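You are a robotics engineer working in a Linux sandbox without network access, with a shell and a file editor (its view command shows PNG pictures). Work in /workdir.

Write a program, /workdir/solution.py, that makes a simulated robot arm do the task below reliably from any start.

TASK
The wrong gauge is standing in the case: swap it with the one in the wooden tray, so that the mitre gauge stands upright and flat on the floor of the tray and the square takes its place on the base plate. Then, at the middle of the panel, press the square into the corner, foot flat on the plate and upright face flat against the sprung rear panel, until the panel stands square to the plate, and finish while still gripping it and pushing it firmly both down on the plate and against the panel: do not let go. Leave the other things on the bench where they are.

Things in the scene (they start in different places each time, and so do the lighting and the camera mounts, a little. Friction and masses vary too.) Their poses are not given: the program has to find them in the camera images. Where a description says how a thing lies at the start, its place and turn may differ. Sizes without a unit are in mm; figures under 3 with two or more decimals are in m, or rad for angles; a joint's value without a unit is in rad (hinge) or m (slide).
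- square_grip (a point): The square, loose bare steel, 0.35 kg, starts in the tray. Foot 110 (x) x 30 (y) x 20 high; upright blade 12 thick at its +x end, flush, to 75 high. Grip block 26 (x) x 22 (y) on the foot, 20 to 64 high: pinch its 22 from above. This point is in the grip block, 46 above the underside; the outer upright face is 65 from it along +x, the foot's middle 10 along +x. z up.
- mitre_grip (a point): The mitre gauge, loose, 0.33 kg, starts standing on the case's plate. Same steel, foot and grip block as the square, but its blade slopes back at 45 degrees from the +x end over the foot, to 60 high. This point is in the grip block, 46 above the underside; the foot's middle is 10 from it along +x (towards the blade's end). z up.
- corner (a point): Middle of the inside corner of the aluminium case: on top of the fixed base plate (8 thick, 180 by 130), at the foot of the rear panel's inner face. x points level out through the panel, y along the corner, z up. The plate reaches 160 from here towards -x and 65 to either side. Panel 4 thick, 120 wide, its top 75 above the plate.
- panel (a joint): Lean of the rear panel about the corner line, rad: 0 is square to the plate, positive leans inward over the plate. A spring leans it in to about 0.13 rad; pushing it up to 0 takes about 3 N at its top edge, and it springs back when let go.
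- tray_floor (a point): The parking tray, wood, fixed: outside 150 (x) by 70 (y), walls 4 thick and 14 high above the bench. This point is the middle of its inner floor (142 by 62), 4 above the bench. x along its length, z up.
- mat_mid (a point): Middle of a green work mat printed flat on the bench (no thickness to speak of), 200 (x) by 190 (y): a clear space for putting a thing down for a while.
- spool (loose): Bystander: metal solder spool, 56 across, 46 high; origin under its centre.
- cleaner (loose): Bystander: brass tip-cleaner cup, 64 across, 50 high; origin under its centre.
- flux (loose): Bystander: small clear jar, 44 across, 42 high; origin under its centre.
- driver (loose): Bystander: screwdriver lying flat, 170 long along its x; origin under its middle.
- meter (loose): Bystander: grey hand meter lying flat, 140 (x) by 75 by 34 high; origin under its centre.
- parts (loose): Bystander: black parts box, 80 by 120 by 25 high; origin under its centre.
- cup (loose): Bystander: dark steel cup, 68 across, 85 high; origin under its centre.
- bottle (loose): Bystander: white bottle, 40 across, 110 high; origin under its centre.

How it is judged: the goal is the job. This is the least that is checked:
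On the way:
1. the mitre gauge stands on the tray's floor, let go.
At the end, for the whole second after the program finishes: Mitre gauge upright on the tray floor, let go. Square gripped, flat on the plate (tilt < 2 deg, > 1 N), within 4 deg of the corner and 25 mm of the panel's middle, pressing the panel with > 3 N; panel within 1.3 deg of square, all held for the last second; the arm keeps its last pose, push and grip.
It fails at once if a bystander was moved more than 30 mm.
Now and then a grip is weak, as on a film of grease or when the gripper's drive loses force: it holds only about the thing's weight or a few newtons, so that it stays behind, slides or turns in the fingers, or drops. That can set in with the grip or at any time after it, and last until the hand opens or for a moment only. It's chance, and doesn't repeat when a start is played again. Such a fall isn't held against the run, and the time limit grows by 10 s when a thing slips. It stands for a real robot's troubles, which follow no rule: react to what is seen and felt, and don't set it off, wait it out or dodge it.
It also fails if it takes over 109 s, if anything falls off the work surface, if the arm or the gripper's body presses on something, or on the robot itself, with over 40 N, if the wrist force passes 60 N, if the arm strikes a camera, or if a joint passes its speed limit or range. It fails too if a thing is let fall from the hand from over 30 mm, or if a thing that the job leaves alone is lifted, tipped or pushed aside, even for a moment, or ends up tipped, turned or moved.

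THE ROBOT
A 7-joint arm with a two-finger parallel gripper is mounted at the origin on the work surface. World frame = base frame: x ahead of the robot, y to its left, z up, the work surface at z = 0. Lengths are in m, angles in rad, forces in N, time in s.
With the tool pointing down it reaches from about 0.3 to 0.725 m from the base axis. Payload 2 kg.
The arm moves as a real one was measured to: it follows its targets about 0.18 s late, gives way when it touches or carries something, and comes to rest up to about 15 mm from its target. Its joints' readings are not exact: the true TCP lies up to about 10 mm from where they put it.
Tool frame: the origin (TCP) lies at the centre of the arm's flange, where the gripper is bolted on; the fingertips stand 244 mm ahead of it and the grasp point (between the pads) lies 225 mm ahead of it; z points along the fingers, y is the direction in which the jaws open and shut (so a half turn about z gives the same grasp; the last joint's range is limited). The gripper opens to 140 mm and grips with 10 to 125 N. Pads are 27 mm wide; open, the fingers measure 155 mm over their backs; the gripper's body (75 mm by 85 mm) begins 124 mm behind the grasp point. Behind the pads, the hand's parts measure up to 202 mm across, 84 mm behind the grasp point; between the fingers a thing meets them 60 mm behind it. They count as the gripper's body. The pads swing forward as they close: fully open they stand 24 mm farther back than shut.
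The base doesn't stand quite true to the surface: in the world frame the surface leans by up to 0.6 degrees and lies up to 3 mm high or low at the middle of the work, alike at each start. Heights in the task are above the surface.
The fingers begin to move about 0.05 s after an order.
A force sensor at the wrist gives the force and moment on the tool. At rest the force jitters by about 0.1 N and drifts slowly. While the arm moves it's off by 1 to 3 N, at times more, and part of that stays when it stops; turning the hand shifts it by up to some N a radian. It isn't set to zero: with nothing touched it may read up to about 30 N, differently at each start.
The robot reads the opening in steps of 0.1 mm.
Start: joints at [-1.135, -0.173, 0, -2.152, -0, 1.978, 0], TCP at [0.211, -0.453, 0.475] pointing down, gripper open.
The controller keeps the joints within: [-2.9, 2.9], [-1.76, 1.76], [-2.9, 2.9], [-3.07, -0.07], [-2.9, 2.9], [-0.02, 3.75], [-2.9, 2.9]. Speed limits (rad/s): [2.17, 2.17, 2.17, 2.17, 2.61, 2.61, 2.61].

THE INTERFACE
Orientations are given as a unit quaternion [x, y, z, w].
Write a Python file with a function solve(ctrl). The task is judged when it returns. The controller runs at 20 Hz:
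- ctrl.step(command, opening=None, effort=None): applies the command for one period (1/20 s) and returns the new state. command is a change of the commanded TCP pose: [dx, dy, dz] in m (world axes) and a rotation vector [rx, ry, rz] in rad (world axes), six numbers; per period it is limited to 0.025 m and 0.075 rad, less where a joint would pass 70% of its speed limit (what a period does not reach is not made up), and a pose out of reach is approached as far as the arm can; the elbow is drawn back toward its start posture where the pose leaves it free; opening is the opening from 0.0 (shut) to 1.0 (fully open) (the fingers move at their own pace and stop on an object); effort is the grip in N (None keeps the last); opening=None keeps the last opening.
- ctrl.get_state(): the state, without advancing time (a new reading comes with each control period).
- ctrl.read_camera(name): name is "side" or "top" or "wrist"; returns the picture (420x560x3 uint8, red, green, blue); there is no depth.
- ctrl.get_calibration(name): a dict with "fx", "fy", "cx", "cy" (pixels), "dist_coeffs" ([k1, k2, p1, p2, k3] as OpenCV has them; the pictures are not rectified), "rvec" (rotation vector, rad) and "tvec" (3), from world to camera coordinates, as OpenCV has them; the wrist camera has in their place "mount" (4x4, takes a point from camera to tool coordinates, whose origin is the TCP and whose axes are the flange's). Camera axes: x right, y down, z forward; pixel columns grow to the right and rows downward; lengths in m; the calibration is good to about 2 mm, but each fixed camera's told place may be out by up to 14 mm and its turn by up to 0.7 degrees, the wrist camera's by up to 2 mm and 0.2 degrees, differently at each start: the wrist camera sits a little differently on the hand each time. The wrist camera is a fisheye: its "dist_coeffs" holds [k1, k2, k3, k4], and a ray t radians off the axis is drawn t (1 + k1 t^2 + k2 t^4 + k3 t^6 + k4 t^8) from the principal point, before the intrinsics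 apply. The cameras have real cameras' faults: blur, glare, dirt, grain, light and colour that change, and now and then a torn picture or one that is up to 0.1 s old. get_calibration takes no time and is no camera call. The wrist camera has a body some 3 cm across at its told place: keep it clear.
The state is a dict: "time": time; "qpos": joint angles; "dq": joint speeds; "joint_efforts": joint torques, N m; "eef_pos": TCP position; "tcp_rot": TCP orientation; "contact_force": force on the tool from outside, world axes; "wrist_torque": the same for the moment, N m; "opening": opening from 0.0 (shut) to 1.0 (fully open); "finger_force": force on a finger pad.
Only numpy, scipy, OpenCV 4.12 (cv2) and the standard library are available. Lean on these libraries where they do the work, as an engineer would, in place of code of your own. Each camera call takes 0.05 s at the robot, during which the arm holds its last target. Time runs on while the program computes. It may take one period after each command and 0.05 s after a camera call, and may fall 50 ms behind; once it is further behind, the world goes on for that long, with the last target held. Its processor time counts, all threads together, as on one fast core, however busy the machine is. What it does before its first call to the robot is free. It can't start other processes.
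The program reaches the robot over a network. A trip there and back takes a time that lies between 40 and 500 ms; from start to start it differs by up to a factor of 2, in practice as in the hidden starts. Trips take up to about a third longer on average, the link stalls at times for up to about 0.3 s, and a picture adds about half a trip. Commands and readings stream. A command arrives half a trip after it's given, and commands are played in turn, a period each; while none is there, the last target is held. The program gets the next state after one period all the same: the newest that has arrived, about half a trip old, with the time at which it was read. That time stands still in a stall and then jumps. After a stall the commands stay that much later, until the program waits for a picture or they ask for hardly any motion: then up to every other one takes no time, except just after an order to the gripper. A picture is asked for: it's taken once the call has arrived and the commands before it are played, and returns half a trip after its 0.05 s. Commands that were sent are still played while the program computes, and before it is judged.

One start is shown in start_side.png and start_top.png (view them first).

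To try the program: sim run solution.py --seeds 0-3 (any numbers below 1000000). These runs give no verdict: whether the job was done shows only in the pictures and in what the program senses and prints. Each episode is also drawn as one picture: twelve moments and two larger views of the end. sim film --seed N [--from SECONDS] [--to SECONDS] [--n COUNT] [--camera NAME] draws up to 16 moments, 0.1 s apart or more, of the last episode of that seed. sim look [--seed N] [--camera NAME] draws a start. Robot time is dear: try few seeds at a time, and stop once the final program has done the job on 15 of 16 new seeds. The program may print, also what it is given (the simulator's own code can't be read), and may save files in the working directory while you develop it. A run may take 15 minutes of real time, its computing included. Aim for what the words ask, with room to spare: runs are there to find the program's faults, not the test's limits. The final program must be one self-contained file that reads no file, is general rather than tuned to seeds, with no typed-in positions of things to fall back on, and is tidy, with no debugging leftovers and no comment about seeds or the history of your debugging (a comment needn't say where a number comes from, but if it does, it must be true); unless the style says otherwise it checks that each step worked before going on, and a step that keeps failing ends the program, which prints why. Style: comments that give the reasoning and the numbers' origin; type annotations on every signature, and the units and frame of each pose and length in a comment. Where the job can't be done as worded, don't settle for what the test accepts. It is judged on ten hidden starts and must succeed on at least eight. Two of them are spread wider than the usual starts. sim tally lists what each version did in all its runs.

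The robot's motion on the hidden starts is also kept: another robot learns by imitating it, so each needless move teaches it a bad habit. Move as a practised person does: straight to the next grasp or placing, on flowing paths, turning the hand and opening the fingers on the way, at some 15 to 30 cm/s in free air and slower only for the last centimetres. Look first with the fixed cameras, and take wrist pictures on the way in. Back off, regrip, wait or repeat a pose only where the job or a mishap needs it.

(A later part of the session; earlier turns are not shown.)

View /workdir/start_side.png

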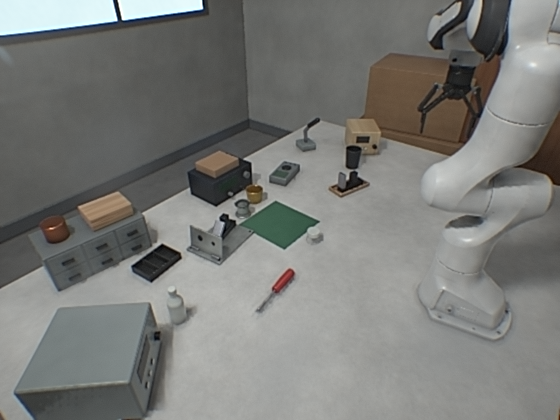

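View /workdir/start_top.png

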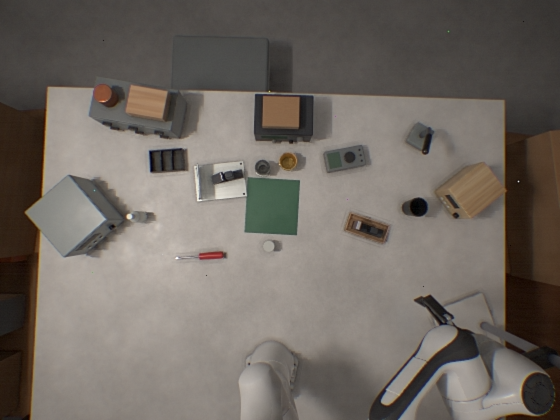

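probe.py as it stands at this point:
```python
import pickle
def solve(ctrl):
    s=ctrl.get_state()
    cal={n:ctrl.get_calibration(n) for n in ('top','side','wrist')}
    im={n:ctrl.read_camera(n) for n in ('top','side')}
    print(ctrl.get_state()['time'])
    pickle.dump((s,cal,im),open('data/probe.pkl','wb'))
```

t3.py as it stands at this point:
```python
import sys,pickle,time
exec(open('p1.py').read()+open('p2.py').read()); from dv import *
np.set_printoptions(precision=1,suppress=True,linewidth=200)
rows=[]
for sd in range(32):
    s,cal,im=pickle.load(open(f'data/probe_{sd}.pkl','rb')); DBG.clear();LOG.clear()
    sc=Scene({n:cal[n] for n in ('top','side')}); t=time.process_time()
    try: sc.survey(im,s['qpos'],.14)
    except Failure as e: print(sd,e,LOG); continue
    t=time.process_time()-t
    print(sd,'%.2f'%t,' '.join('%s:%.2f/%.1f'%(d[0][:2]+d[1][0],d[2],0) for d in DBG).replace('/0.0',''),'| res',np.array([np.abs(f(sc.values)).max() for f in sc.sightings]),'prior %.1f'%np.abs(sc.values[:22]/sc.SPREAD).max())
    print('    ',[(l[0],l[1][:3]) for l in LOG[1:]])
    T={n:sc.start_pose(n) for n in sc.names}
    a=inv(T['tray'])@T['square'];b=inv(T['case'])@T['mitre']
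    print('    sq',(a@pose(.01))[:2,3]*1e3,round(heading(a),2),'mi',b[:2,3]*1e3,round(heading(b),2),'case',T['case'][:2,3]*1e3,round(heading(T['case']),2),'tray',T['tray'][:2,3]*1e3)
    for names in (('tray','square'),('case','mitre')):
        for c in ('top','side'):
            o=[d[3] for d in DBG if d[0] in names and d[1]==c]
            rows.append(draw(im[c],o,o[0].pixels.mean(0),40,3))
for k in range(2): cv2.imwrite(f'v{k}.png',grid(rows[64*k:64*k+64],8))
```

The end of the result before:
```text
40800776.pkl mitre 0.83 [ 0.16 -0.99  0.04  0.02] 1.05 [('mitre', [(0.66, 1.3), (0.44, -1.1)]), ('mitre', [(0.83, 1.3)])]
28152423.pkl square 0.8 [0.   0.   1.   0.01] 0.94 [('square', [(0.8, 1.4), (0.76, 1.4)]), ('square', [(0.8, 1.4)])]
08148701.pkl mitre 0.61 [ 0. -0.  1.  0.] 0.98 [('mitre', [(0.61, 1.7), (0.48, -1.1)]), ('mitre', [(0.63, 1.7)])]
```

```bash
cd /workdir; for s in $(seq 32 79); do sim run probe.py --seeds $s >/dev/null; mv data/probe.pkl data/probe_$s.pkl; done; sed -i 's/for sd in range(32)/for sd in range(32,80)/' t3.py; OMP_NUM_THREADS=1 python t3.py | sed 's/np.float64//g' | awk '/^[0-9]/{if(/not/){print;next}; printf "%s ", $1; for(i=3;i<=14;i++) printf "%s ", substr($i,5); printf "pr %s |", $NF; next} /^    sq/{print; next}'
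cat > t8.py <<'E'
import pickle
exec(open('p1.py').read()+open('p2.py').read())
D=[]
for sd in range(0,40):
    s,cal,im=pickle.load(open(f'data/probe_{sd}.pkl','rb')); sc=Scene({n:cal[n] for n in ('top','side')}); sc.survey(im,s['qpos'],.14)
    D.append(([View(sc.camera(c),sc.first_maps[c]) for c in sc.CAMERAS],sc.start_pose('mitre'),[(MODELS['case'],sc.start_pose('case'))]))
for a,b,t,x0 in ((25,60,7,65),(25,60,4,65),(27,58,4,65),(28,60,4,65),(28,60,6,65),(30,60,6,65),(25,60,2.5,65),(26,62,6,65),(28,58,7,65)):
    m=Model(GAUGE_BASE+[(slab([(x0,20),(x0,max(20.1,a+b-x0)),(a,b),(a-t,b-t),(a+b-2*t-20,20)],30),PLAIN)],4*MM)
    r=[fit(v,m,at,level_span(.005,.04),o) for v,at,o in D]; print(a,b,t,np.mean([x[1] for x in r]).round(3),np.mean([(inv(d[1])@x[0])[0,3] for d,x in zip(D,r)]).round(4))
E
OMP_NUM_THREADS=1 python t8.py
```

```text
32 1.02 1.22 0.83 1.04 0.87 0.85 0.71 1.03 0.75 0.86 0.75 0.70 pr 1.7 |    sq [ 1.7 -2.1] 0.0 mi [-85.5   0.7] -0.05 case [ 470.9 -242. ] 1.48 tray [584.8 329.4]
33 1.09 1.21 1.01 0.75 1.01 0.92 0.77 0.94 0.82 0.89 1.00 0.80 pr 1.4 |    sq [ 3.3 -1.7] -0.05 mi [-108.8  -19.3] 0.16 case [ 596.6 -221.3] 1.42 tray [609.4 277.9]
34 0.81 0.99 0.91 0.32 1.09 0.83 0.68 0.95 0.82 0.67 0.94 0.62 pr 1.2 |    sq [6.2 4.1] 0.02 mi [-110.7   13.2] 0.21 case [499.5 273. ] 1.67 tray [ 460.4 -230.6]
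35 1.02 1.19 1.03 0.67 1.03 0.85 0.57 0.90 0.55 0.64 1.08 0.73 pr 1.1 |    sq [10.2  3.8] 0.06 mi [-97.6 -18.9] -0.24 case [ 582.3 -216.7] 1.84 tray [441.8 155.5]
36 0.88 1.06 0.99 0.95 1.15 0.81 0.78 0.87 0.58 0.76 0.95 0.75 pr 0.6 |    sq [-5.9 -2.4] 0.03 mi [-87.4  -6.1] -0.15 case [610.4 346.8] 1.51 tray [ 545.8 -329.1]
37 0.91 1.11 0.75 0.84 1.14 1.00 0.81 0.81 0.84 0.95 0.95 0.63 pr 1.4 |    sq [-6.   3.3] -0.03 mi [-110.1   13. ] -0.1 case [ 517.9 -104.4] 1.7 tray [491.6 148.8]
38 0.79 0.93 1.00 0.45 1.18 0.90 0.73 0.75 0.64 0.69 0.84 0.70 pr 1.0 |    sq [-1.4 -4.1] -0.01 mi [-92.1  -0.5] -0.03 case [640.9 258.5] 1.65 tray [ 511.8 -215.2]
39 0.88 0.98 0.72 0.59 1.01 0.75 0.78 0.66 0.64 0.67 0.85 0.68 pr 0.7 |    sq [3.9 3.1] -0.03 mi [-108.4  -10.8] 0.02 case [ 496.6 -136.3] 1.46 tray [602.4 312.1]
40 0.98 1.07 1.00 1.18 1.02 0.85 0.76 0.74 0.79 0.99 1.00 0.84 pr 3.0 |    sq [ 3.6 -4.5] 0.02 mi [-111.3  -14.9] -0.13 case [ 575.9 -131.2] 1.3 tray [599.5 347.9]
41 0.80 1.04 0.55 0.76 1.15 0.84 1.06 0.86 0.81 0.81 0.86 0.85 pr 1.3 |    sq [-0.1  1.9] -0.01 mi [-101.8    4.4] 0.22 case [645.5 215.9] 1.78 tray [ 566.4 -354.9]
42 0.83 0.84 1.04 0.75 1.10 0.83 0.95 0.80 0.58 0.76 0.77 0.65 pr 1.0 |    sq [-1.3 -3.1] 0.03 mi [-88.9  -0.8] 0.07 case [562.7 317.1] 1.69 tray [ 383.4 -241.3]
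43 1.09 1.24 0.90 0.81 1.24 0.88 0.89 0.98 0.69 0.90 1.04 0.91 pr 1.2 |    sq [-1.8  4.4] -0.01 mi [-106.    -2.5] -0.09 case [452.8 164.7] 1.77 tray [ 558.7 -251.5]
44 0.97 1.14 0.87 1.02 1.16 0.81 0.84 0.78 0.72 0.85 0.66 0.83 pr 1.5 |    sq [1.6 4.9] 0.05 mi [-82.8   8.7] 0.15 case [464.9 334.5] 1.86 tray [ 435.3 -168.6]
45 0.83 1.16 1.00 0.95 1.24 0.85 0.72 0.71 0.82 0.81 0.85 0.74 pr 1.0 |    sq [1.2 1.7] 0.04 mi [-98.6  18.3] 0.17 case [619.2 215.2] 1.78 tray [ 573.9 -326.5]
46 0.82 1.03 0.86 0.88 1.14 0.81 0.76 0.81 0.61 0.71 0.93 0.83 pr 1.3 |    sq [2.9 4.7] 0.05 mi [-111.8   13. ] -0.22 case [475.2 394.7] 1.65 tray [ 533.8 -305.1]
47 1.03 1.19 1.02 1.02 1.14 0.90 0.76 0.74 0.82 0.82 0.73 0.81 pr 1.2 |    sq [-3.2  2.6] 0.01 mi [-91.8   2.2] -0.12 case [453.9 434. ] 1.33 tray [ 540.4 -167.8]
48 0.94 1.25 1.02 0.91 0.93 0.79 0.89 0.75 0.72 0.77 0.61 0.88 pr 1.1 |    sq [-1.8 -3.7] 0.01 mi [-101.5  -10.8] 0.09 case [535.1 241.8] 1.7 tray [ 429.8 -193.3]
49 1.00 1.12 0.98 0.82 1.09 0.83 0.83 0.63 0.64 0.53 0.99 0.86 pr 1.0 |    sq [-7.2  5.7] -0.04 mi [-92.3  20. ] -0.25 case [536.7 204.1] 1.66 tray [ 486.  -370.8]
50 1.03 1.01 1.07 0.97 1.15 0.77 0.90 0.75 0.50 0.86 0.82 0.90 pr 1.4 |    sq [-5.9  4.8] 0.02 mi [-105.7  -11.9] 0.05 case [459.  336.1] 1.87 tray [ 590.6 -260. ]
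51 1.06 1.12 1.10 1.10 0.94 0.94 0.72 1.06 0.71 0.94 1.01 0.78 pr 1.3 |    sq [0.3 4.4] -0.03 mi [-93.5  -0.8] -0.15 case [ 524.3 -137.9] 1.42 tray [541.5 215. ]
52 1.01 0.94 1.07 1.10 0.96 1.02 0.68 0.74 0.83 0.88 1.07 0.78 pr 1.3 |    sq [7.4 5.9] -0.05 mi [-112.3   20.5] 0.02 case [ 563.8 -135.3] 1.27 tray [458.9 340.7]
53 0.94 0.90 0.87 0.93 1.12 0.86 1.01 0.72 0.95 0.89 1.04 0.81 pr 1.2 |    sq [ 3.1 -3. ] 0.01 mi [-92.5 -14.4] 0.19 case [ 566.8 -208.4] 1.84 tray [456.6 209.7]
54 0.89 0.99 1.16 0.99 1.12 0.92 0.75 0.63 0.66 0.62 1.07 0.64 pr 1.1 |    sq [9.2 2.5] -0.05 mi [-107.1   11.6] 0.16 case [ 606.7 -129.2] 1.62 tray [414.8 257.1]
55 1.02 1.19 1.07 1.06 1.07 0.95 0.74 0.99 0.74 0.93 1.14 0.75 pr 1.1 |    sq [ 2.6 -2.4] -0.05 mi [-104.9  -15.1] 0.03 case [ 503.4 -162.5] 1.42 tray [563.5 273.9]
56 1.11 1.22 1.04 1.01 1.20 0.89 0.60 1.01 0.94 0.89 1.08 0.95 pr 1.1 |    sq [-3.3 -4. ] 0.06 mi [-113.5   14.3] -0.07 case [537.6 357.8] 1.7 tray [ 557.8 -273.4]
57 0.92 1.12 0.91 0.97 1.17 0.89 0.76 1.14 0.67 0.85 0.83 0.95 pr 1.1 |    sq [-2.3 -2.9] 0.07 mi [-86.5   3.6] -0.22 case [543.4 359.7] 1.47 tray [ 605.1 -219.3]
58 1.00 1.16 0.73 0.55 1.03 0.89 0.75 0.64 0.88 0.85 1.13 0.75 pr 1.3 |    sq [7.7 2. ] 0.05 mi [-100.3   -9. ] 0.21 case [ 578.1 -109.8] 1.41 tray [470.9 333.4]
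59 0.85 1.15 0.98 0.95 0.88 0.91 0.73 0.79 0.48 0.82 0.68 0.62 pr 0.6 |    sq [ 9.6 -2.2] -0.03 mi [-99.5  16.6] -0.08 case [ 613.1 -297.1] 1.51 tray [544.  300.7]
60 1.05 1.09 0.81 0.91 1.10 0.90 1.02 0.91 0.94 0.86 0.94 0.65 pr 1.5 |    sq [-2.5  1.3] 0.01 mi [-90.4   2.7] 0.02 case [ 517.1 -133.7] 1.86 tray [440.9 258.7]
61 0.92 1.13 1.03 0.91 1.00 0.98 0.87 0.80 0.51 0.78 0.80 0.63 pr 1.3 |    sq [4.4 1.2] 0.02 mi [-93.6 -10.8] -0.19 case [ 620.2 -217. ] 1.7 tray [567.4 228.8]
62 0.89 0.90 1.05 1.03 1.14 0.73 0.77 0.62 0.55 0.67 0.96 0.66 pr 0.7 |    sq [-0.3  3.4] -0.05 mi [-106.2  -13.5] 0.07 case [ 536.6 -165.5] 1.45 tray [497.7 209.3]
63 0.98 1.18 1.14 0.92 1.04 0.86 0.89 0.85 0.71 0.78 0.87 0.69 pr 1.7 |    sq [10.5  1.8] -0.06 mi [-105.5   -4.8] 0.01 case [ 481.8 -203.3] 1.59 tray [540.1 336. ]
64 1.00 1.25 1.10 1.12 1.09 0.99 0.70 1.02 0.74 0.94 1.15 0.76 pr 1.4 |    sq [-5.8 -1. ] 0.04 mi [-115.2   18.6] 0.0 case [ 562.  -216.4] 1.47 tray [447.9 287.1]
65 0.94 0.93 0.96 0.73 1.12 0.95 0.63 0.74 0.68 0.81 0.82 0.93 pr 1.2 |    sq [-7.1  0.3] 0.02 mi [-96.8   0.3] 0.09 case [644.2 -91.8] 1.43 tray [547.1 181.5]
66 0.94 1.21 0.99 1.04 1.05 0.98 0.71 0.92 0.73 0.80 1.12 0.75 pr 1.7 |    sq [8.  2.8] -0.03 mi [-91.8  -9. ] -0.18 case [ 441.4 -150.8] 1.66 tray [630.7 205.9]
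67 1.01 1.18 1.07 0.85 1.09 1.02 0.68 1.15 0.69 0.85 1.02 0.59 pr 1.2 |    sq [ 7.  -2.1] 0.05 mi [-92.5  21.1] -0.08 case [ 464.1 -259.5] 1.45 tray [412.  107.1]
68 0.92 1.01 1.03 1.02 1.07 0.83 0.79 0.83 0.68 0.88 1.09 0.86 pr 2.1 |    sq [-6.7 -3.3] 0.08 mi [-95.7  -6.8] -0.03 case [515.  323.3] 1.64 tray [ 575.7 -246.2]
69 0.98 0.90 0.98 0.54 1.16 0.76 0.60 0.77 0.74 0.75 0.91 0.85 pr 1.7 |    sq [0.9 2.1] 0.06 mi [-95.5 -23. ] 0.18 case [603.1 338.4] 1.71 tray [ 559.4 -172.1]
70 0.89 1.11 0.95 0.78 1.13 0.83 0.81 0.84 0.59 0.86 0.91 0.86 pr 1.2 |    sq [-4.9 -4.1] -0.05 mi [-111.5  -10. ] 0.11 case [527.1 222. ] 1.85 tray [ 490.5 -258.3]
71 1.07 1.22 0.94 0.65 1.22 0.94 1.07 0.98 0.89 0.75 0.91 0.70 pr 1.2 |    sq [-6.9  3.8] -0.01 mi [-97.1  15.9] 0.03 case [385.8 331.7] 1.65 tray [ 472.6 -363.8]
72 0.89 1.20 0.94 0.97 0.97 0.88 0.76 0.86 0.40 0.78 0.55 0.65 pr 1.1 |    sq [11.5  4.8] -0.02 mi [-103.    -1.8] 0.16 case [ 482.3 -233.6] 1.33 tray [571.2 321.3]
73 0.82 0.90 1.00 0.28 0.95 0.81 0.64 0.74 0.51 0.78 0.93 0.80 pr 1.1 |    sq [ 4.1 -1.3] -0.03 mi [-97.1 -19.5] 0.11 case [ 373.7 -214.3] 1.86 tray [620.1 227.8]
74 1.00 1.19 1.06 1.12 0.86 0.87 0.68 0.94 0.60 0.76 0.79 0.58 pr 1.4 |    sq [ 6.  -0.9] 0.02 mi [-88.5  14.5] -0.2 case [ 444.5 -201.5] 1.67 tray [527.7 227.6]
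75 1.01 1.09 0.81 0.82 1.03 0.85 0.68 0.70 0.62 0.73 0.90 0.81 pr 1.3 |    sq [-9.7 -2. ] -0.03 mi [-109.7   21.1] 0.17 case [596. 223.] 1.69 tray [ 594.3 -171.3]
76 1.09 1.14 0.76 0.90 1.06 0.82 0.77 0.66 0.76 0.86 0.99 0.91 pr 1.2 |    sq [-3.7 -2.4] -0.01 mi [-102.6   -8.5] -0.24 case [426.3 287. ] 1.7 tray [ 609.9 -330.6]
77 0.93 1.17 1.13 1.11 1.02 0.99 0.69 1.01 0.75 0.94 0.74 0.73 pr 0.7 |    sq [5.5 2.7] -0.03 mi [-105.3   17. ] 0.14 case [ 581.7 -287.1] 1.48 tray [594.1 241.7]
78 0.99 1.23 0.97 0.94 1.08 0.94 0.72 0.87 0.98 0.85 0.69 0.65 pr 1.4 |    sq [5.3 5.6] 0.02 mi [-93.5  13.6] 0.21 case [561.5 -98.2] 1.77 tray [568.4 269.5]
79 0.90 1.04 1.12 0.67 1.08 0.97 0.56 0.70 0.96 0.63 0.96 0.68 pr 1.4 |    sq [2.6 0.2] -0.05 mi [-117.1   13.4] 0.19 case [ 592.1 -308.2] 1.3 tray [474.9 231.9]
25 60 7 0.861 0.0004
25 60 4 0.863 0.0
27 58 4 0.859 -0.0004
28 60 4 0.851 -0.0007
28 60 6 0.856 -0.0005
30 60 6 0.845 -0.0009
25 60 2.5 0.86 -0.0001
26 62 6 0.855 0.0002
28 58 7 0.857 -0.0004
```

```bash
cd /workdir && wc -l p*.py && cat p1.py p2.py
```

```bash
cd /workdir && cat p3.py
```

```bash
cd /workdir && cat p4.py; cat chaos.py; sim tally; ls
```

```text
  365 p1.py
  155 p2.py
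  203 p3.py
  466 p4.py
   10 pr.py
    7 probe.py
 1206 total
from __future__ import annotations

from collections import deque
from dataclasses import dataclass
from typing import Any, Callable, Iterable, Sequence

import cv2
import numpy as np
from scipy import fft
from scipy.interpolate import make_interp_spline
from scipy.ndimage import gaussian_filter1d, uniform_filter1d
from scipy.optimize import least_squares
from scipy.spatial import ConvexHull
from scipy.spatial.transform import Rotation
from scipy.stats import qmc

cv2.setNumThreads(1)  # all threads' time is charged, so more of them gain nothing

Array = np.ndarray
MM = 1e-3


class Failure(Exception):
    """The job cannot go on; the message says why."""


# ------------------------------------------------------------------------------ poses
def pose(x: float = 0.0, y: float = 0.0, z: float = 0.0, yaw: float = 0.0) -> Array:
    """A level pose: place in m, turn about z in rad."""
    return twist(np.array([x, y, z, 0.0, 0.0, yaw]))


def twist(v: Array) -> Array:
    """The pose made of a shift (m) and a rotation vector (rad)."""
    t = np.eye(4)
    t[:3, :3] = cv2.Rodrigues(np.asarray(v[3:], float))[0]
    t[:3, 3] = v[:3]
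    return t


def nudged(t: Array, v: Array) -> Array:
    """Pose t shifted (m) and turned about its own origin (rad) by v, in world axes."""
    out = t.copy()
    out[:3, :3] = twist(v)[:3, :3] @ t[:3, :3]
    out[:3, 3] += v[:3]
    return out


def gap(a: Array, b: Array) -> Array:
    """The v for which nudged(a, v) is b."""
    return np.r_[b[:3, 3] - a[:3, 3], Rotation.from_matrix(b[:3, :3] @ a[:3, :3].T).as_rotvec()]


def apply(t: Array, points: Array) -> Array:
    """Points (m) of t's own frame, in the frame that t is given in."""
    return points @ t[:3, :3].T + t[:3, 3]


def inv(t: Array) -> Array:
    """The inverse pose."""
    return np.linalg.inv(t)


def heading(t: Array) -> float:
    """Direction of a pose's x axis about the vertical, rad."""
    return float(np.arctan2(t[1, 0], t[0, 0]))


# Link twist (rad), length and offset (m) of a Franka Panda, in Craig's convention; they
# reproduce the TCP pose that this arm reports for its joint readings.
LINKS = ((0, 0, 0.333), (-np.pi / 2, 0, 0), (np.pi / 2, 0, 0.316), (np.pi / 2, 0.0825, 0),
         (-np.pi / 2, -0.0825, 0.384), (np.pi / 2, 0, 0), (np.pi / 2, 0.088, 0.107))


def link_poses(joints: Array) -> list[Array]:
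    """World poses of the seven links for joint angles in rad; the last is the TCP."""
    out = [np.eye(4)]
    for (alpha, a, d), q in zip(LINKS, joints):
        ca, sa, c, s = np.cos(alpha), np.sin(alpha), np.cos(q), np.sin(q)
        out.append(out[-1] @ np.array([[c, -s, 0, a], [s * ca, c * ca, -sa, -d * sa],
                                       [s * sa, c * sa, ca, d * ca], [0, 0, 0, 1]]))
    return out[1:]


# ----------------------------------------------------------------------------- models
# How a solid's outline stands out from what is behind it; a SCREEN only hides things.
PLAIN, DARK, WOOD, GREEN, SCREEN = range(5)


class Model:
    """A thing as convex solids, with points strung along their edges (m, its own frame)."""

    def __init__(self, solids: Sequence[tuple[Array, int]], spacing: float = 5 * MM,
                 crease_weight: float = 0.4) -> None:
        """solids: corner points (mm) and the look of each; spacing of the edge points in m."""
        self.crease_weight = crease_weight  # edges inside the outline show less dependably
        self.corners = np.vstack([corners for corners, _ in solids]) * MM
        self.planes = []
        rows = []
        for corners, look in solids:
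            hull = ConvexHull(corners * MM)
            self.planes.append(np.unique(hull.equations.round(6), axis=0))
            for i, k in np.argwhere(hull.neighbors > np.arange(len(hull.simplices))[:, None]):
                n1, n2 = hull.equations[[i, hull.neighbors[i, k]], :3]
                if look != SCREEN and n1 @ n2 < 0.999:  # not a mere diagonal across one face
                    a, b = hull.points[np.delete(hull.simplices[i], k)]
                    count = max(1, round(np.linalg.norm(b - a) / spacing))
                    share = (np.arange(count)[:, None] + 0.5) / count
                    rows.append(np.c_[a + share * (b - a), np.tile(np.r_[(b - a) / count, n1, n2, look], (count, 1))])
        table = np.vstack(rows)
        self.points, self.steps, self.normal1, self.normal2 = np.split(table[:, :12], 4, axis=1)
        self.looks = table[:, 12].astype(int)

    def cuts(self, eye: Array, points: Array, reach: float) -> Array:
        """Whether the sight line to each point meets a solid within reach times its length."""
        hit = np.zeros(len(points), bool)
        for planes in self.planes:
            slope = (points - eye) @ planes[:, :3].T
            along = -(planes[:, :3] @ eye + planes[:, 3]) / np.where(slope == 0, 1e-12, slope)
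            enter = np.where(slope < 0, along, 0).max(axis=1)
            hit |= enter < np.where(slope >= 0, along, np.inf).min(axis=1).clip(max=reach)
        return hit


def box(x: tuple[float, float], y: tuple[float, float], z: tuple[float, float]) -> Array:
    """Corners of a box with the given ranges."""
    return np.array([(i, j, k) for i in x for j in y for k in z], float)


def slab(profile: Sequence[tuple[float, float]], width: float) -> Array:
    """Corners of an (x, z) profile drawn out to a width along y."""
    return np.array([(x, y, z) for x, z in profile for y in (-width / 2, width / 2)], float)


def hand_model(opening: float, one_finger: bool = False) -> Model:
    """The black gripper in the tool frame, for an opening in m; or only its finger on the -y side.

    Each pad rides on a 100 mm parallelogram, with the pivots of a Robotiq 2F-140. The
    other sizes (mm) were fitted to the gripper's outline in the fixed cameras."""
    swing = np.arcsin((opening / MM / 2 - 5) / 100)
    along, across = np.array([np.sin(swing), np.cos(swing)]), np.array([np.cos(swing), -np.sin(swing)])
    inner, outer = np.array([12.7, 72.4]), np.array([30.6, 65.9])  # (y, z) of the pivots
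    knuckle, elbow = inner + 100 * along, outer + 18.8 * along + 25.6 * across

    def bar(a: Array, b: Array, thickness: float, width: float) -> Array:
        side = np.array([b[1] - a[1], a[0] - b[0]]) * thickness / 2 / np.linalg.norm(b - a)
        return slab([a + side, a - side, b + side, b - side], width)[:, [1, 0, 2]]

    finger = [bar(inner, knuckle, 10, 26), bar(elbow - (4, 0), outer + 101 * along, 9, 22),  # the two links
              bar(knuckle + (-4, 6.7), knuckle + (-4, 71.7), 4, 27), bar(knuckle - (0, 5), knuckle + (0, 34), 10, 27)]  # pad, holder
    solids = [(part * (1, -1, 1), DARK) for part in finger]
    if not one_finger:
        ring = np.linspace(0, 2 * np.pi, 12, endpoint=False)
        drum = np.array([(np.cos(a), np.sin(a), z) for a in ring for z in (0, 1)])
        palm = slab([(-36, 50), (36, 50), (-36, 66), (36, 66), (-20, 94), (20, 94)], 34)[:, [1, 0, 2]]
        solids += [(part, DARK) for part in finger + [palm, drum * (37, 37, 40)]]
        solids += [(drum * (44, 44, -90), SCREEN)]  # the arm's last link
    return Model(solids, spacing=7 * MM, crease_weight=0.0)


# Sizes in mm, from the task. A gauge's frame lies on its underside, below the grip point;
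# the tray's is tray_floor, the case's is corner and the mat's is mat_mid.
GAUGE_BASE = [(box((-45, 65), (-15, 15), (0, 20)), DARK), (box((-13, 13), (-11, 11), (20, 64)), DARK)]
LEAN = 0.13  # rad, the panel at rest
MODELS = {
    "square": Model(GAUGE_BASE + [(box((53, 65), (-15, 15), (20, 75)), PLAIN)], 4 * MM),
    "mitre": Model(GAUGE_BASE + [(slab([(65, 20), (25, 60), (18, 53), (51, 20)], 30), PLAIN)], 4 * MM),
    "tray": Model([(box((-75, 75), (-35, 35), (-4, 10)), WOOD)], crease_weight=0.0),
    "case": Model([(box((-160, 20), (-65, 65), (-8, 0)), PLAIN),
                   (slab([(0, 0), (4, 0), (-75 * LEAN, 74.4), (4 - 75 * LEAN, 75)], 120), PLAIN)], 6 * MM),
    "mat": Model([(box((-100, 100), (-95, 95), (-0.1, 0)), GREEN)], 8 * MM, crease_weight=0.0),
}
HEIGHT = {"square": 4 * MM, "mitre": 8 * MM, "tray": 4 * MM, "case": 8 * MM, "mat": 0.0}  # m above the bench at the start
Placed = tuple[Model, Array]  # a model and its world pose


# ----------------------------------------------------------------------------- vision
@dataclass
class Camera:
    """A fixed camera: its calibration and its world pose."""
    lens: dict[str, Any]
    at: Array

    def project(self, points: Array) -> Array:
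        """Pixels of world points (m). Written out, as cv2.projectPoints spends most of its time on derivatives."""
        p = (points - self.at[:3, 3]) @ self.at[:3, :3]
        x, y = p[..., 0] / p[..., 2], p[..., 1] / p[..., 2]
        k1, k2, p1, p2, k3 = self.lens["dist_coeffs"]
        r2 = x * x + y * y
        radial = 1 + r2 * (k1 + r2 * (k2 + r2 * k3))
        u = x * radial + 2 * p1 * x * y + p2 * (r2 + 2 * x * x)
        v = y * radial + 2 * p2 * x * y + p1 * (r2 + 2 * y * y)
        return np.stack([self.lens["fx"] * u + self.lens["cx"], self.lens["fy"] * v + self.lens["cy"]], axis=-1)


def edge_maps(image: Array) -> list[Array]:
    """For each look, a two-channel map of edge strength and direction.

    Each is divided by the contrast round about, so that lighting and exposure matter little."""
    red, green, blue = cv2.split(cv2.GaussianBlur(image.astype(np.float32), (0, 0), 0.7))
    grey = (red + green + blue) / 3
    light = cv2.GaussianBlur(grey, (0, 0), 2.5) + 25

    def tint(difference: Array) -> Array:
        """Colour is grainier than brightness, and is taken as a share of it so that shadows drop out."""
        return cv2.GaussianBlur(difference / (grey + 25), (0, 0), 0.8) * light

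    def edges(channel: Array) -> tuple[Array, Array]:
        gx, gy = (cv2.Scharr(channel, cv2.CV_32F, dx, 1 - dx, scale=1 / 32) for dx in (1, 0))
        # Steps of under 2% a pixel are grain.
        contrast = np.sqrt(cv2.GaussianBlur(gx * gx + gy * gy, (0, 0), 2.5) + (0.02 * light) ** 2)
        return gx / contrast, gy / contrast

    wood, mat = tint(red - blue), tint(green - (red + blue) / 2)
    gx, gy = edges(grey)
    size = np.sqrt(gx * gx + gy * gy) + 1e-6
    # Doubling the angle makes bright-to-dark and dark-to-bright edges count alike.
    plain = ((gx * gx - gy * gy) / size, 2 * gx * gy / size)
    # Steel can be as bright as the mat or the tray, but is never coloured.
    dark = edges(-grey - 1.5 * mat.clip(min=0) - 0.4 * (red - blue).clip(min=0))
    return [cv2.merge(pair) for pair in (plain, dark, edges(wood), edges(mat))]


@dataclass
class View:
    """A picture's edge maps and the camera that took it."""
    camera: Camera
    maps: list[Array]


def outside(camera: Camera, shape: tuple[int, ...], things: Sequence[Placed]) -> Array:
    """A picture-sized mask: 0 on and just around these things, 1 elsewhere."""
    mask = np.ones(shape[:2], np.float32)
    for model, at in things:
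        cv2.fillConvexPoly(mask, cv2.convexHull(camera.project(apply(at, model.corners)).round().astype(np.int32)), 0)
    return cv2.erode(mask, np.ones((3, 3), np.uint8))[..., None]


def edge_weights(inward: Array, looks: Array) -> Array:
    """What the edge maps should show at edges with these unit normals, which point into the thing."""
    doubled = np.c_[inward[:, 0] ** 2 - inward[:, 1] ** 2, 2 * inward[:, 0] * inward[:, 1]]
    return np.where((looks == PLAIN)[:, None], doubled, inward)


class Outline:
    """The edges of a posed model that a view can see, ready to be tried at nearby poses."""

    def __init__(self, view: View, model: Model, at: Array, others: Sequence[Placed]) -> None:
        eye = apply(inv(at), view.camera.at[:3, 3])
        sight = model.points - eye
        facing1, facing2 = ((n * sight).sum(axis=1) < 0 for n in (model.normal1, model.normal2))
        keep = np.flatnonzero(facing1 | facing2)
        outward = np.cross(model.steps[keep], sight[keep])
        outward *= np.sign((outward * (model.normal1 + model.normal2)[keep]).sum(axis=1))[:, None]
        outward /= np.linalg.norm(outward, axis=1)[:, None] + 1e-12
        beside = model.points[keep] + 1.0 * MM * outward
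        crease = (facing1 & facing2)[keep] | model.cuts(eye, beside, np.inf)
        weight = np.where(crease, model.crease_weight, 1.0) * ~model.cuts(eye, model.points[keep], 0.998)
        world = apply(at, model.points[keep])
        for other, other_at in others:
            to_other = inv(other_at)
            weight *= ~other.cuts(apply(to_other, view.camera.at[:3, 3]), apply(to_other, world), 0.998)
        seen = weight > 0
        keep, world, beside, crease, weight = keep[seen], world[seen], beside[seen], crease[seen], weight[seen]

        project = view.camera.project
        self.view, self.pixels = view, project(world)
        tangent = project(world + model.steps[keep] @ at[:3, :3].T) - self.pixels
        length = np.linalg.norm(tangent, axis=1) + 1e-9
        inward = tangent[:, ::-1] * (1, -1) / length[:, None]
        inward *= np.sign((inward * (self.pixels - project(apply(at, beside)))).sum(axis=1))[:, None]
        self.looks = np.where(crease, PLAIN, model.looks[keep])
        self.weights = (edge_weights(inward, self.looks) * (weight * length)[:, None]).astype(np.float32)
        self.length = float((weight * length).sum())  # pixels of edge in sight
        motions = [np.broadcast_to(axis, world.shape) for axis in np.eye(3)]
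        motions += [np.cross(axis, world - at[:3, 3]) for axis in np.eye(3)]
        self.flow = (project(world + 1e-4 * np.array(motions)) - self.pixels) / 1e-4  # pixels per m or rad

    def support(self, nudges: Array) -> Array:
        """Summed edge strength under the outline, for each row of nudges (see nudged)."""
        total = np.zeros(len(nudges))
        for look in np.unique(self.looks):
            part = self.looks == look
            flow = self.flow[:, part].reshape(6, -1).astype(np.float32)
            where = (nudges.astype(np.float32) @ flow).reshape(len(nudges), -1, 2) + self.pixels[part].astype(np.float32)
            found = cv2.remap(self.view.maps[look], where, None, cv2.INTER_LINEAR)
            total += found.reshape(len(nudges), -1) @ self.weights[part].ravel()
        return total


SCATTER = 2 * qmc.Sobol(6, seed=0).random(4096) - 1  # evenly spread trial nudges, within +-1
SCATTER[0] = 0
GRAIN = np.array([3 * MM] * 3 + [0.05] * 3)  # m and rad: nudges that move a gauge's outline by about a pixel


def level_span(shift: float, turn: float) -> Array:
    """Search span for a thing that stays level: +-shift (m) in x and y, +-turn (rad) about z."""
    return np.array([shift, shift, 0, 0, 0, turn])


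def fit(views: Sequence[View], model: Model, at: Array, span: Array,
        others: Sequence[Placed] = (), axes: Array = np.eye(3), rough: bool = False) -> tuple[Array, float]:
    """The world pose within +-span (m and rad, along axes) of at that suits the views best, and its score.

    The score is the mean edge strength along the outline: about 1 on the thing, under 0.4 off it."""
    cells = np.prod(np.maximum(1, 2 * span / GRAIN))
    rounds = [(span, int(np.clip(2 * cells, 128, len(SCATTER))))]
    rounds += [(np.minimum(span, GRAIN) * scale, 128) for scale in ((0.6,) if rough else (1.0, 0.5, 0.25, 0.1))]
    outlines, best, score = [], np.zeros(6), 0.0
    for index, (spread, count) in enumerate(rounds):
        if index < (1 if rough else 2):  # the outline is linear in the nudge, so it is redrawn after the wide round
            at, best = nudged(at, best), np.zeros(6)
            outlines = [Outline(view, model, at, others) for view in views]
        nudges = best + (SCATTER[:count] * spread) @ np.kron(np.eye(2), axes.T)
        support = sum(outline.support(nudges) for outline in outlines)
        best = nudges[np.argmax(support)]
        score = support.max() / (sum(outline.length for outline in outlines) + 10)
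    return nudged(at, best), float(score)


class PlanView:
    """The bench ahead of the robot as a fixed camera sees it, redrawn as a map."""
    CELL = 4 * MM  # about one pixel of the top camera
    ORIGIN = (0.2, -0.64)  # m, world x and y of the first cell
    SIZE = (160, 320)  # cells in x and y: the arm's reach and a margin

    PLANE = 7 * MM  # world z that is drawn true to scale: between the mat and the tray's rim

    def __init__(self, image: Array, camera: Camera) -> None:
        x, y = np.meshgrid(*(o + self.CELL * np.arange(n) for o, n in zip(self.ORIGIN, self.SIZE)))
        where = camera.project(np.dstack([x, y, np.full_like(x, self.PLANE)])).astype(np.float32)
        self.image = cv2.remap(image, where, None, cv2.INTER_LINEAR, borderMode=cv2.BORDER_REPLICATE)
        self.maps = edge_maps(self.image)
        self.places = np.dstack([x, y])  # m, world
        self.open = (np.hypot(x, y) > 0.27) & (np.hypot(x, y) < 0.78)  # where a thing's middle may lie

    def rule_out(self, at: Array, radius: float) -> None:
        """Look for nothing more within radius (m) of a world pose."""
        self.open &= np.linalg.norm(self.places - at[:2, 3], axis=2) > radius

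    def rectangles(self, size: tuple[float, float], look: int) -> Array:
        """Scores of a rectangle of this size (m) and look, for even steps of a half turn and for each cell."""
        half = np.array(size) / 2 / self.CELL
        share = np.linspace(-1, 1, 80)[:, None]
        inward = np.repeat([(1, 0), (-1, 0), (0, 1), (0, -1)], len(share), axis=0)
        rim = (np.tile(share, (4, 1)) * inward[:, ::-1] - inward) * half
        length = np.abs(inward[:, ::-1]) @ half
        turns = np.linspace(0, np.pi, int(2 * np.hypot(*half)), endpoint=False)  # the corners move 1.6 cells a step
        spectrum = fft.fft2(self.maps[look].view(np.complex64)[..., 0])  # the two channels as one complex number
        scores = []
        for turn in turns:
            rotation = pose(yaw=turn)[:2, :2]
            column, row = np.round(rim @ rotation.T).astype(int).T
            kernel = np.zeros_like(spectrum)
            np.add.at(kernel, (row, column), edge_weights(inward @ rotation.T, np.full(len(rim), look)) @ (1, 1j) * length)
            scores.append(fft.ifft2(spectrum * fft.fft2(kernel).conj()).real)
        return np.array(scores) / np.float32(length.sum())

    def peaks(self, scores: Array, count: int) -> list[tuple[float, float, float]]:
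        """World x, y (m) and turn (rad) at the highest peaks of a score map."""
        turns = np.argmax(scores, axis=0) * np.pi / len(scores)
        scores = scores.max(axis=0) * self.open
        cells = np.argwhere((scores == cv2.dilate(scores, np.ones((7, 7), np.uint8))) & (scores > 0))
        cells = cells[np.argsort(-scores[tuple(cells.T)])[:count]]
        return [(*self.places[row, column], turns[row, column]) for row, column in cells]


# ------------------------------------------------------------------------------ scene
SEEN = 0.45  # score from which a fit counts as having found its thing


class Scene:
    """Where things are, with the errors of the cameras, the joint readings and the bench.

    As told, cameras and arm disagree by up to 3 cm. So every sighting of a thing or of the
    hand is kept as a few pixels, and one least-squares fit reconciles them all."""
    CAMERAS = ("top", "side")
    # Spread (m, rad) of the unknowns, about half of the bounds that the task states: each
    # camera's place and turn, the joints' zeros, the bench's height and its two slopes.
    SPREAD = np.r_[([0.007] * 3 + [0.006] * 3) * 2, [0.004] * 7, 0.002, 0.006, 0.006]
    JOINTS = slice(12, 19)
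    BENCH = slice(19, 22)
    MIDDLE = 0.5  # m, world x of the middle of the work, where the bench's height is reckoned

    def __init__(self, calibrations: dict[str, dict[str, Any]]) -> None:
        self.told = {name: Camera(c, inv(twist(np.r_[c["tvec"], c["rvec"]]))) for name, c in calibrations.items()}
        self.values = np.zeros(len(self.SPREAD))  # the errors, then world x, y and yaw of each thing
        self.names: list[str] = []
        self.sightings: list[Callable[[Array], Array]] = []  # each gives its misfit in standard errors

    def camera(self, name: str, values: Array | None = None) -> Camera:
        """A camera with its pose corrected."""
        values = self.values if values is None else values
        first = 6 * self.CAMERAS.index(name)
        return Camera(self.told[name].lens, nudged(self.told[name].at, values[first:first + 6]))

    def on_bench(self, x: float, y: float, yaw: float, height: float, values: Array | None = None) -> Array:
        """World pose (m, rad) that stands square on the leaning bench, height above it."""
        level, slope_x, slope_y = (self.values if values is None else values)[self.BENCH]
        z = level + slope_x * (x - self.MIDDLE) + slope_y * y + height
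        return nudged(pose(x, y, z, yaw), np.array([0, 0, 0, slope_y, -slope_x, 0]))

    def start_pose(self, name: str, values: Array | None = None) -> Array:
        """World pose of a thing as it stood at the start."""
        values = self.values if values is None else values
        first = len(self.SPREAD) + 3 * self.names.index(name)
        return self.on_bench(*values[first:first + 3], HEIGHT[name], values)

    def add(self, name: str, at: Array) -> None:
        """Take a thing into the fit, starting from this world pose."""
        self.names.append(name)
        self.values = np.r_[self.values, at[:2, 3], heading(at)]

    def note(self, camera: str, points: Array, seen_at: Array, pose_of: Callable[[Array], Array], error: float) -> None:
        """Keep the pixels (good to error) of a body's points, which the camera saw at world pose seen_at."""
        pixels = self.camera(camera).project(apply(seen_at, points))
        self.sightings.append(lambda values: (
            self.camera(camera, values).project(apply(pose_of(values), points)) - pixels).ravel() / error)

    def sight_thing(self, name: str, camera: str, maps: list[Array], span: Array, others: Sequence[Placed] = ()) -> float:
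        """Look for a thing near its place in one picture and note it; returns the score."""
        view, model = View(self.camera(camera), maps), MODELS[name]
        at, score = fit([view], model, self.start_pose(name), span, others)
        length = Outline(view, model, at, others).length
        if score > SEEN:
            middle, half = model.corners.mean(axis=0), np.ptp(model.corners, axis=0) / 3
            points = middle + half * np.array([(1, 1, 0), (1, -1, 0), (-1, 1, 0), (-1, -1, 0)])
            # Half a pixel for a clear outline of 150 pixels; more for a short or faint one.
            error = 0.5 * np.sqrt(max(1.0, 150 / length)) / min(1.0, score) ** 2
            self.note(camera, points, at, lambda values: self.start_pose(name, values), error)
        DBG.append((name, camera, score, Outline(view, model, at, others)))
        return score

    def sight_hand(self, camera: str, maps: list[Array], joints: Array, opening: float, reach: float) -> bool:
        """Look for the hand (joint readings in rad, opening in m) within reach (m) of its place, and note it."""
        one_finger = camera == "top"  # from above, the arm in its start posture hides all the rest
        view, model = View(self.camera(camera), maps), hand_model(opening, one_finger)

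        def tool(values: Array) -> Array:
            return link_poses(joints + values[self.JOINTS])[-1]

        middle = model.points.mean(axis=0)
        sight = apply(tool(self.values), middle) - view.camera.at[:3, 3]
        axes = Rotation.align_vectors(sight[None], [[0, 0, 1]])[0].as_matrix()  # depth cannot be seen
        at, score = fit([view], model, tool(self.values), np.array([reach, reach, 0, 0, 0, 0]), axes=axes)
        at, score = fit([view], model, at, np.array([3 * MM, 3 * MM, 0, 0, 0, 0.015]), axes=axes)
        if score > SEEN:
            self.note(camera, middle[None], at, tool, 0.5)
        DBG.append(("hand", camera, score, Outline(view, model, at, ())))
        return score > SEEN

    def reconcile(self) -> None:
        """Fit all unknowns to all sightings; a stray sighting gets little say."""
        # The things' own places are free: their spread of 1 m or rad only keeps the fit regular.
        spread = np.r_[self.SPREAD, np.ones(3 * len(self.names))]
        expected = np.r_[0 * self.SPREAD, self.values[len(self.SPREAD):]]

        def misfit(values: Array) -> Array:
            return np.concatenate([sighting(values) for sighting in self.sightings])

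        # The errors are small enough for one linearisation a call.
        now = misfit(self.values)
        slopes = np.array([misfit(self.values + 1e-6 * unit) - now for unit in np.eye(len(spread))]).T / 1e-6
        slopes = np.vstack([slopes, np.diag(1 / spread)])
        now = np.r_[now, (self.values - expected) / spread]
        self.values = self.values + least_squares(
            lambda change: now + slopes @ change, np.linalg.lstsq(slopes, -now)[0], lambda change: slopes.copy(),
            loss="soft_l1", f_scale=2.0, x_scale=spread.clip(max=0.01), max_nfev=15).x

    def best_of(self, name: str, maps: dict[str, list[Array]], guesses: Iterable[Array], span: Array,
                others: Sequence[Placed] = ()) -> tuple[Array, float]:
        """Fit a thing from each guessed world pose; returns the best pose and its score."""
        views = [View(self.camera(camera), maps[camera]) for camera in maps]
        fits = sorted((fit(views, MODELS[name], guess, span, others, rough=True) for guess in guesses), key=lambda found: -found[1])
        fits = sorted((fit(views, MODELS[name], at, np.minimum(span, 1.5 * GRAIN), others) for at, _ in fits[:2]), key=lambda found: -found[1])
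        LOG.append((name, [(round(f[1], 2), round(heading(f[0]), 1)) for f in fits[:4]]))
        return fits[0]

    def survey(self, images: dict[str, Array], joints: Array, opening: float) -> None:
        """Find everything in the first pictures (joint readings in rad, opening in m), or fail."""
        self.first_maps = maps = {camera: edge_maps(image) for camera, image in images.items()}
        plan = PlanView(images["top"], self.camera("top"))
        near = level_span(6 * MM, 0.05)

        def enter(name: str, found: tuple[Array, float], side_span: Array, others: Sequence[Placed] = ()) -> None:
            if found[1] < SEEN:
                raise Failure(f"the {name} is not to be seen (score {found[1]:.2f})")
            self.add(name, found[0])
            self.sight_thing(name, "top", maps["top"], near, others)
            self.sight_thing(name, "side", maps["side"], side_span, others)

        # The mat, the tray and the hand stand out by colour, and bring the cameras into agreement.
        for camera in self.CAMERAS:
            self.sight_hand(camera, maps[camera], joints, opening, 0.04)
        for name, size, look in (("mat", (0.2, 0.19), GREEN), ("tray", (0.15, 0.07), WOOD)):
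            guesses = [self.on_bench(*place, HEIGHT[name]) for place in plan.peaks(plan.rectangles(size, look), 3)]
            enter(name, self.best_of(name, {"top": maps["top"]}, guesses, level_span(8 * MM, 0.08)), level_span(0.06, 0.04))
        self.reconcile()

        # Grey on grey, the case needs both pictures to tell it from other oblongs, and its front from its back.
        top, side = (PlanView(images[camera], self.camera(camera)) for camera in self.CAMERAS)
        for name in ("mat", "tray"):
            top.rule_out(self.start_pose(name), 0.1)
        plates = top.rectangles((0.18, 0.13), PLAIN) + 0.7 * side.rectangles((0.18, 0.13), PLAIN)
        gauges = top.rectangles((0.11, 0.03), DARK)
        plates += 0.7 * cv2.dilate(gauges.max(axis=0), np.ones((21, 21), np.uint8))
        self.plan = top
        guesses = [self.on_bench(x, y, yaw + flip, HEIGHT["case"]) @ pose(70 * MM)
                   for x, y, yaw in top.peaks(plates, 5) for flip in (0, np.pi)]
        enter("case", self.best_of("case", maps, guesses, level_span(15 * MM, 0.1)), near)

        tray, case = self.start_pose("tray"), self.start_pose("case")
        guesses = [tray @ pose(yaw=flip) @ pose(-10 * MM) for flip in (0, np.pi)]
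        enter("square", self.best_of("square", maps, guesses, level_span(16 * MM, 0.3)), near)
        panel = [(MODELS["case"], case)]
        guesses = [case @ pose(-90 * MM, yaw=yaw + flip) @ pose(-10 * MM) for yaw in (-0.5, -0.25, 0, 0.25, 0.5) for flip in (0, np.pi)]
        enter("mitre", self.best_of("mitre", maps, guesses, level_span(40 * MM, 0.14), panel), near, panel)
        self.reconcile()

DBG=[];LOG=[]
```

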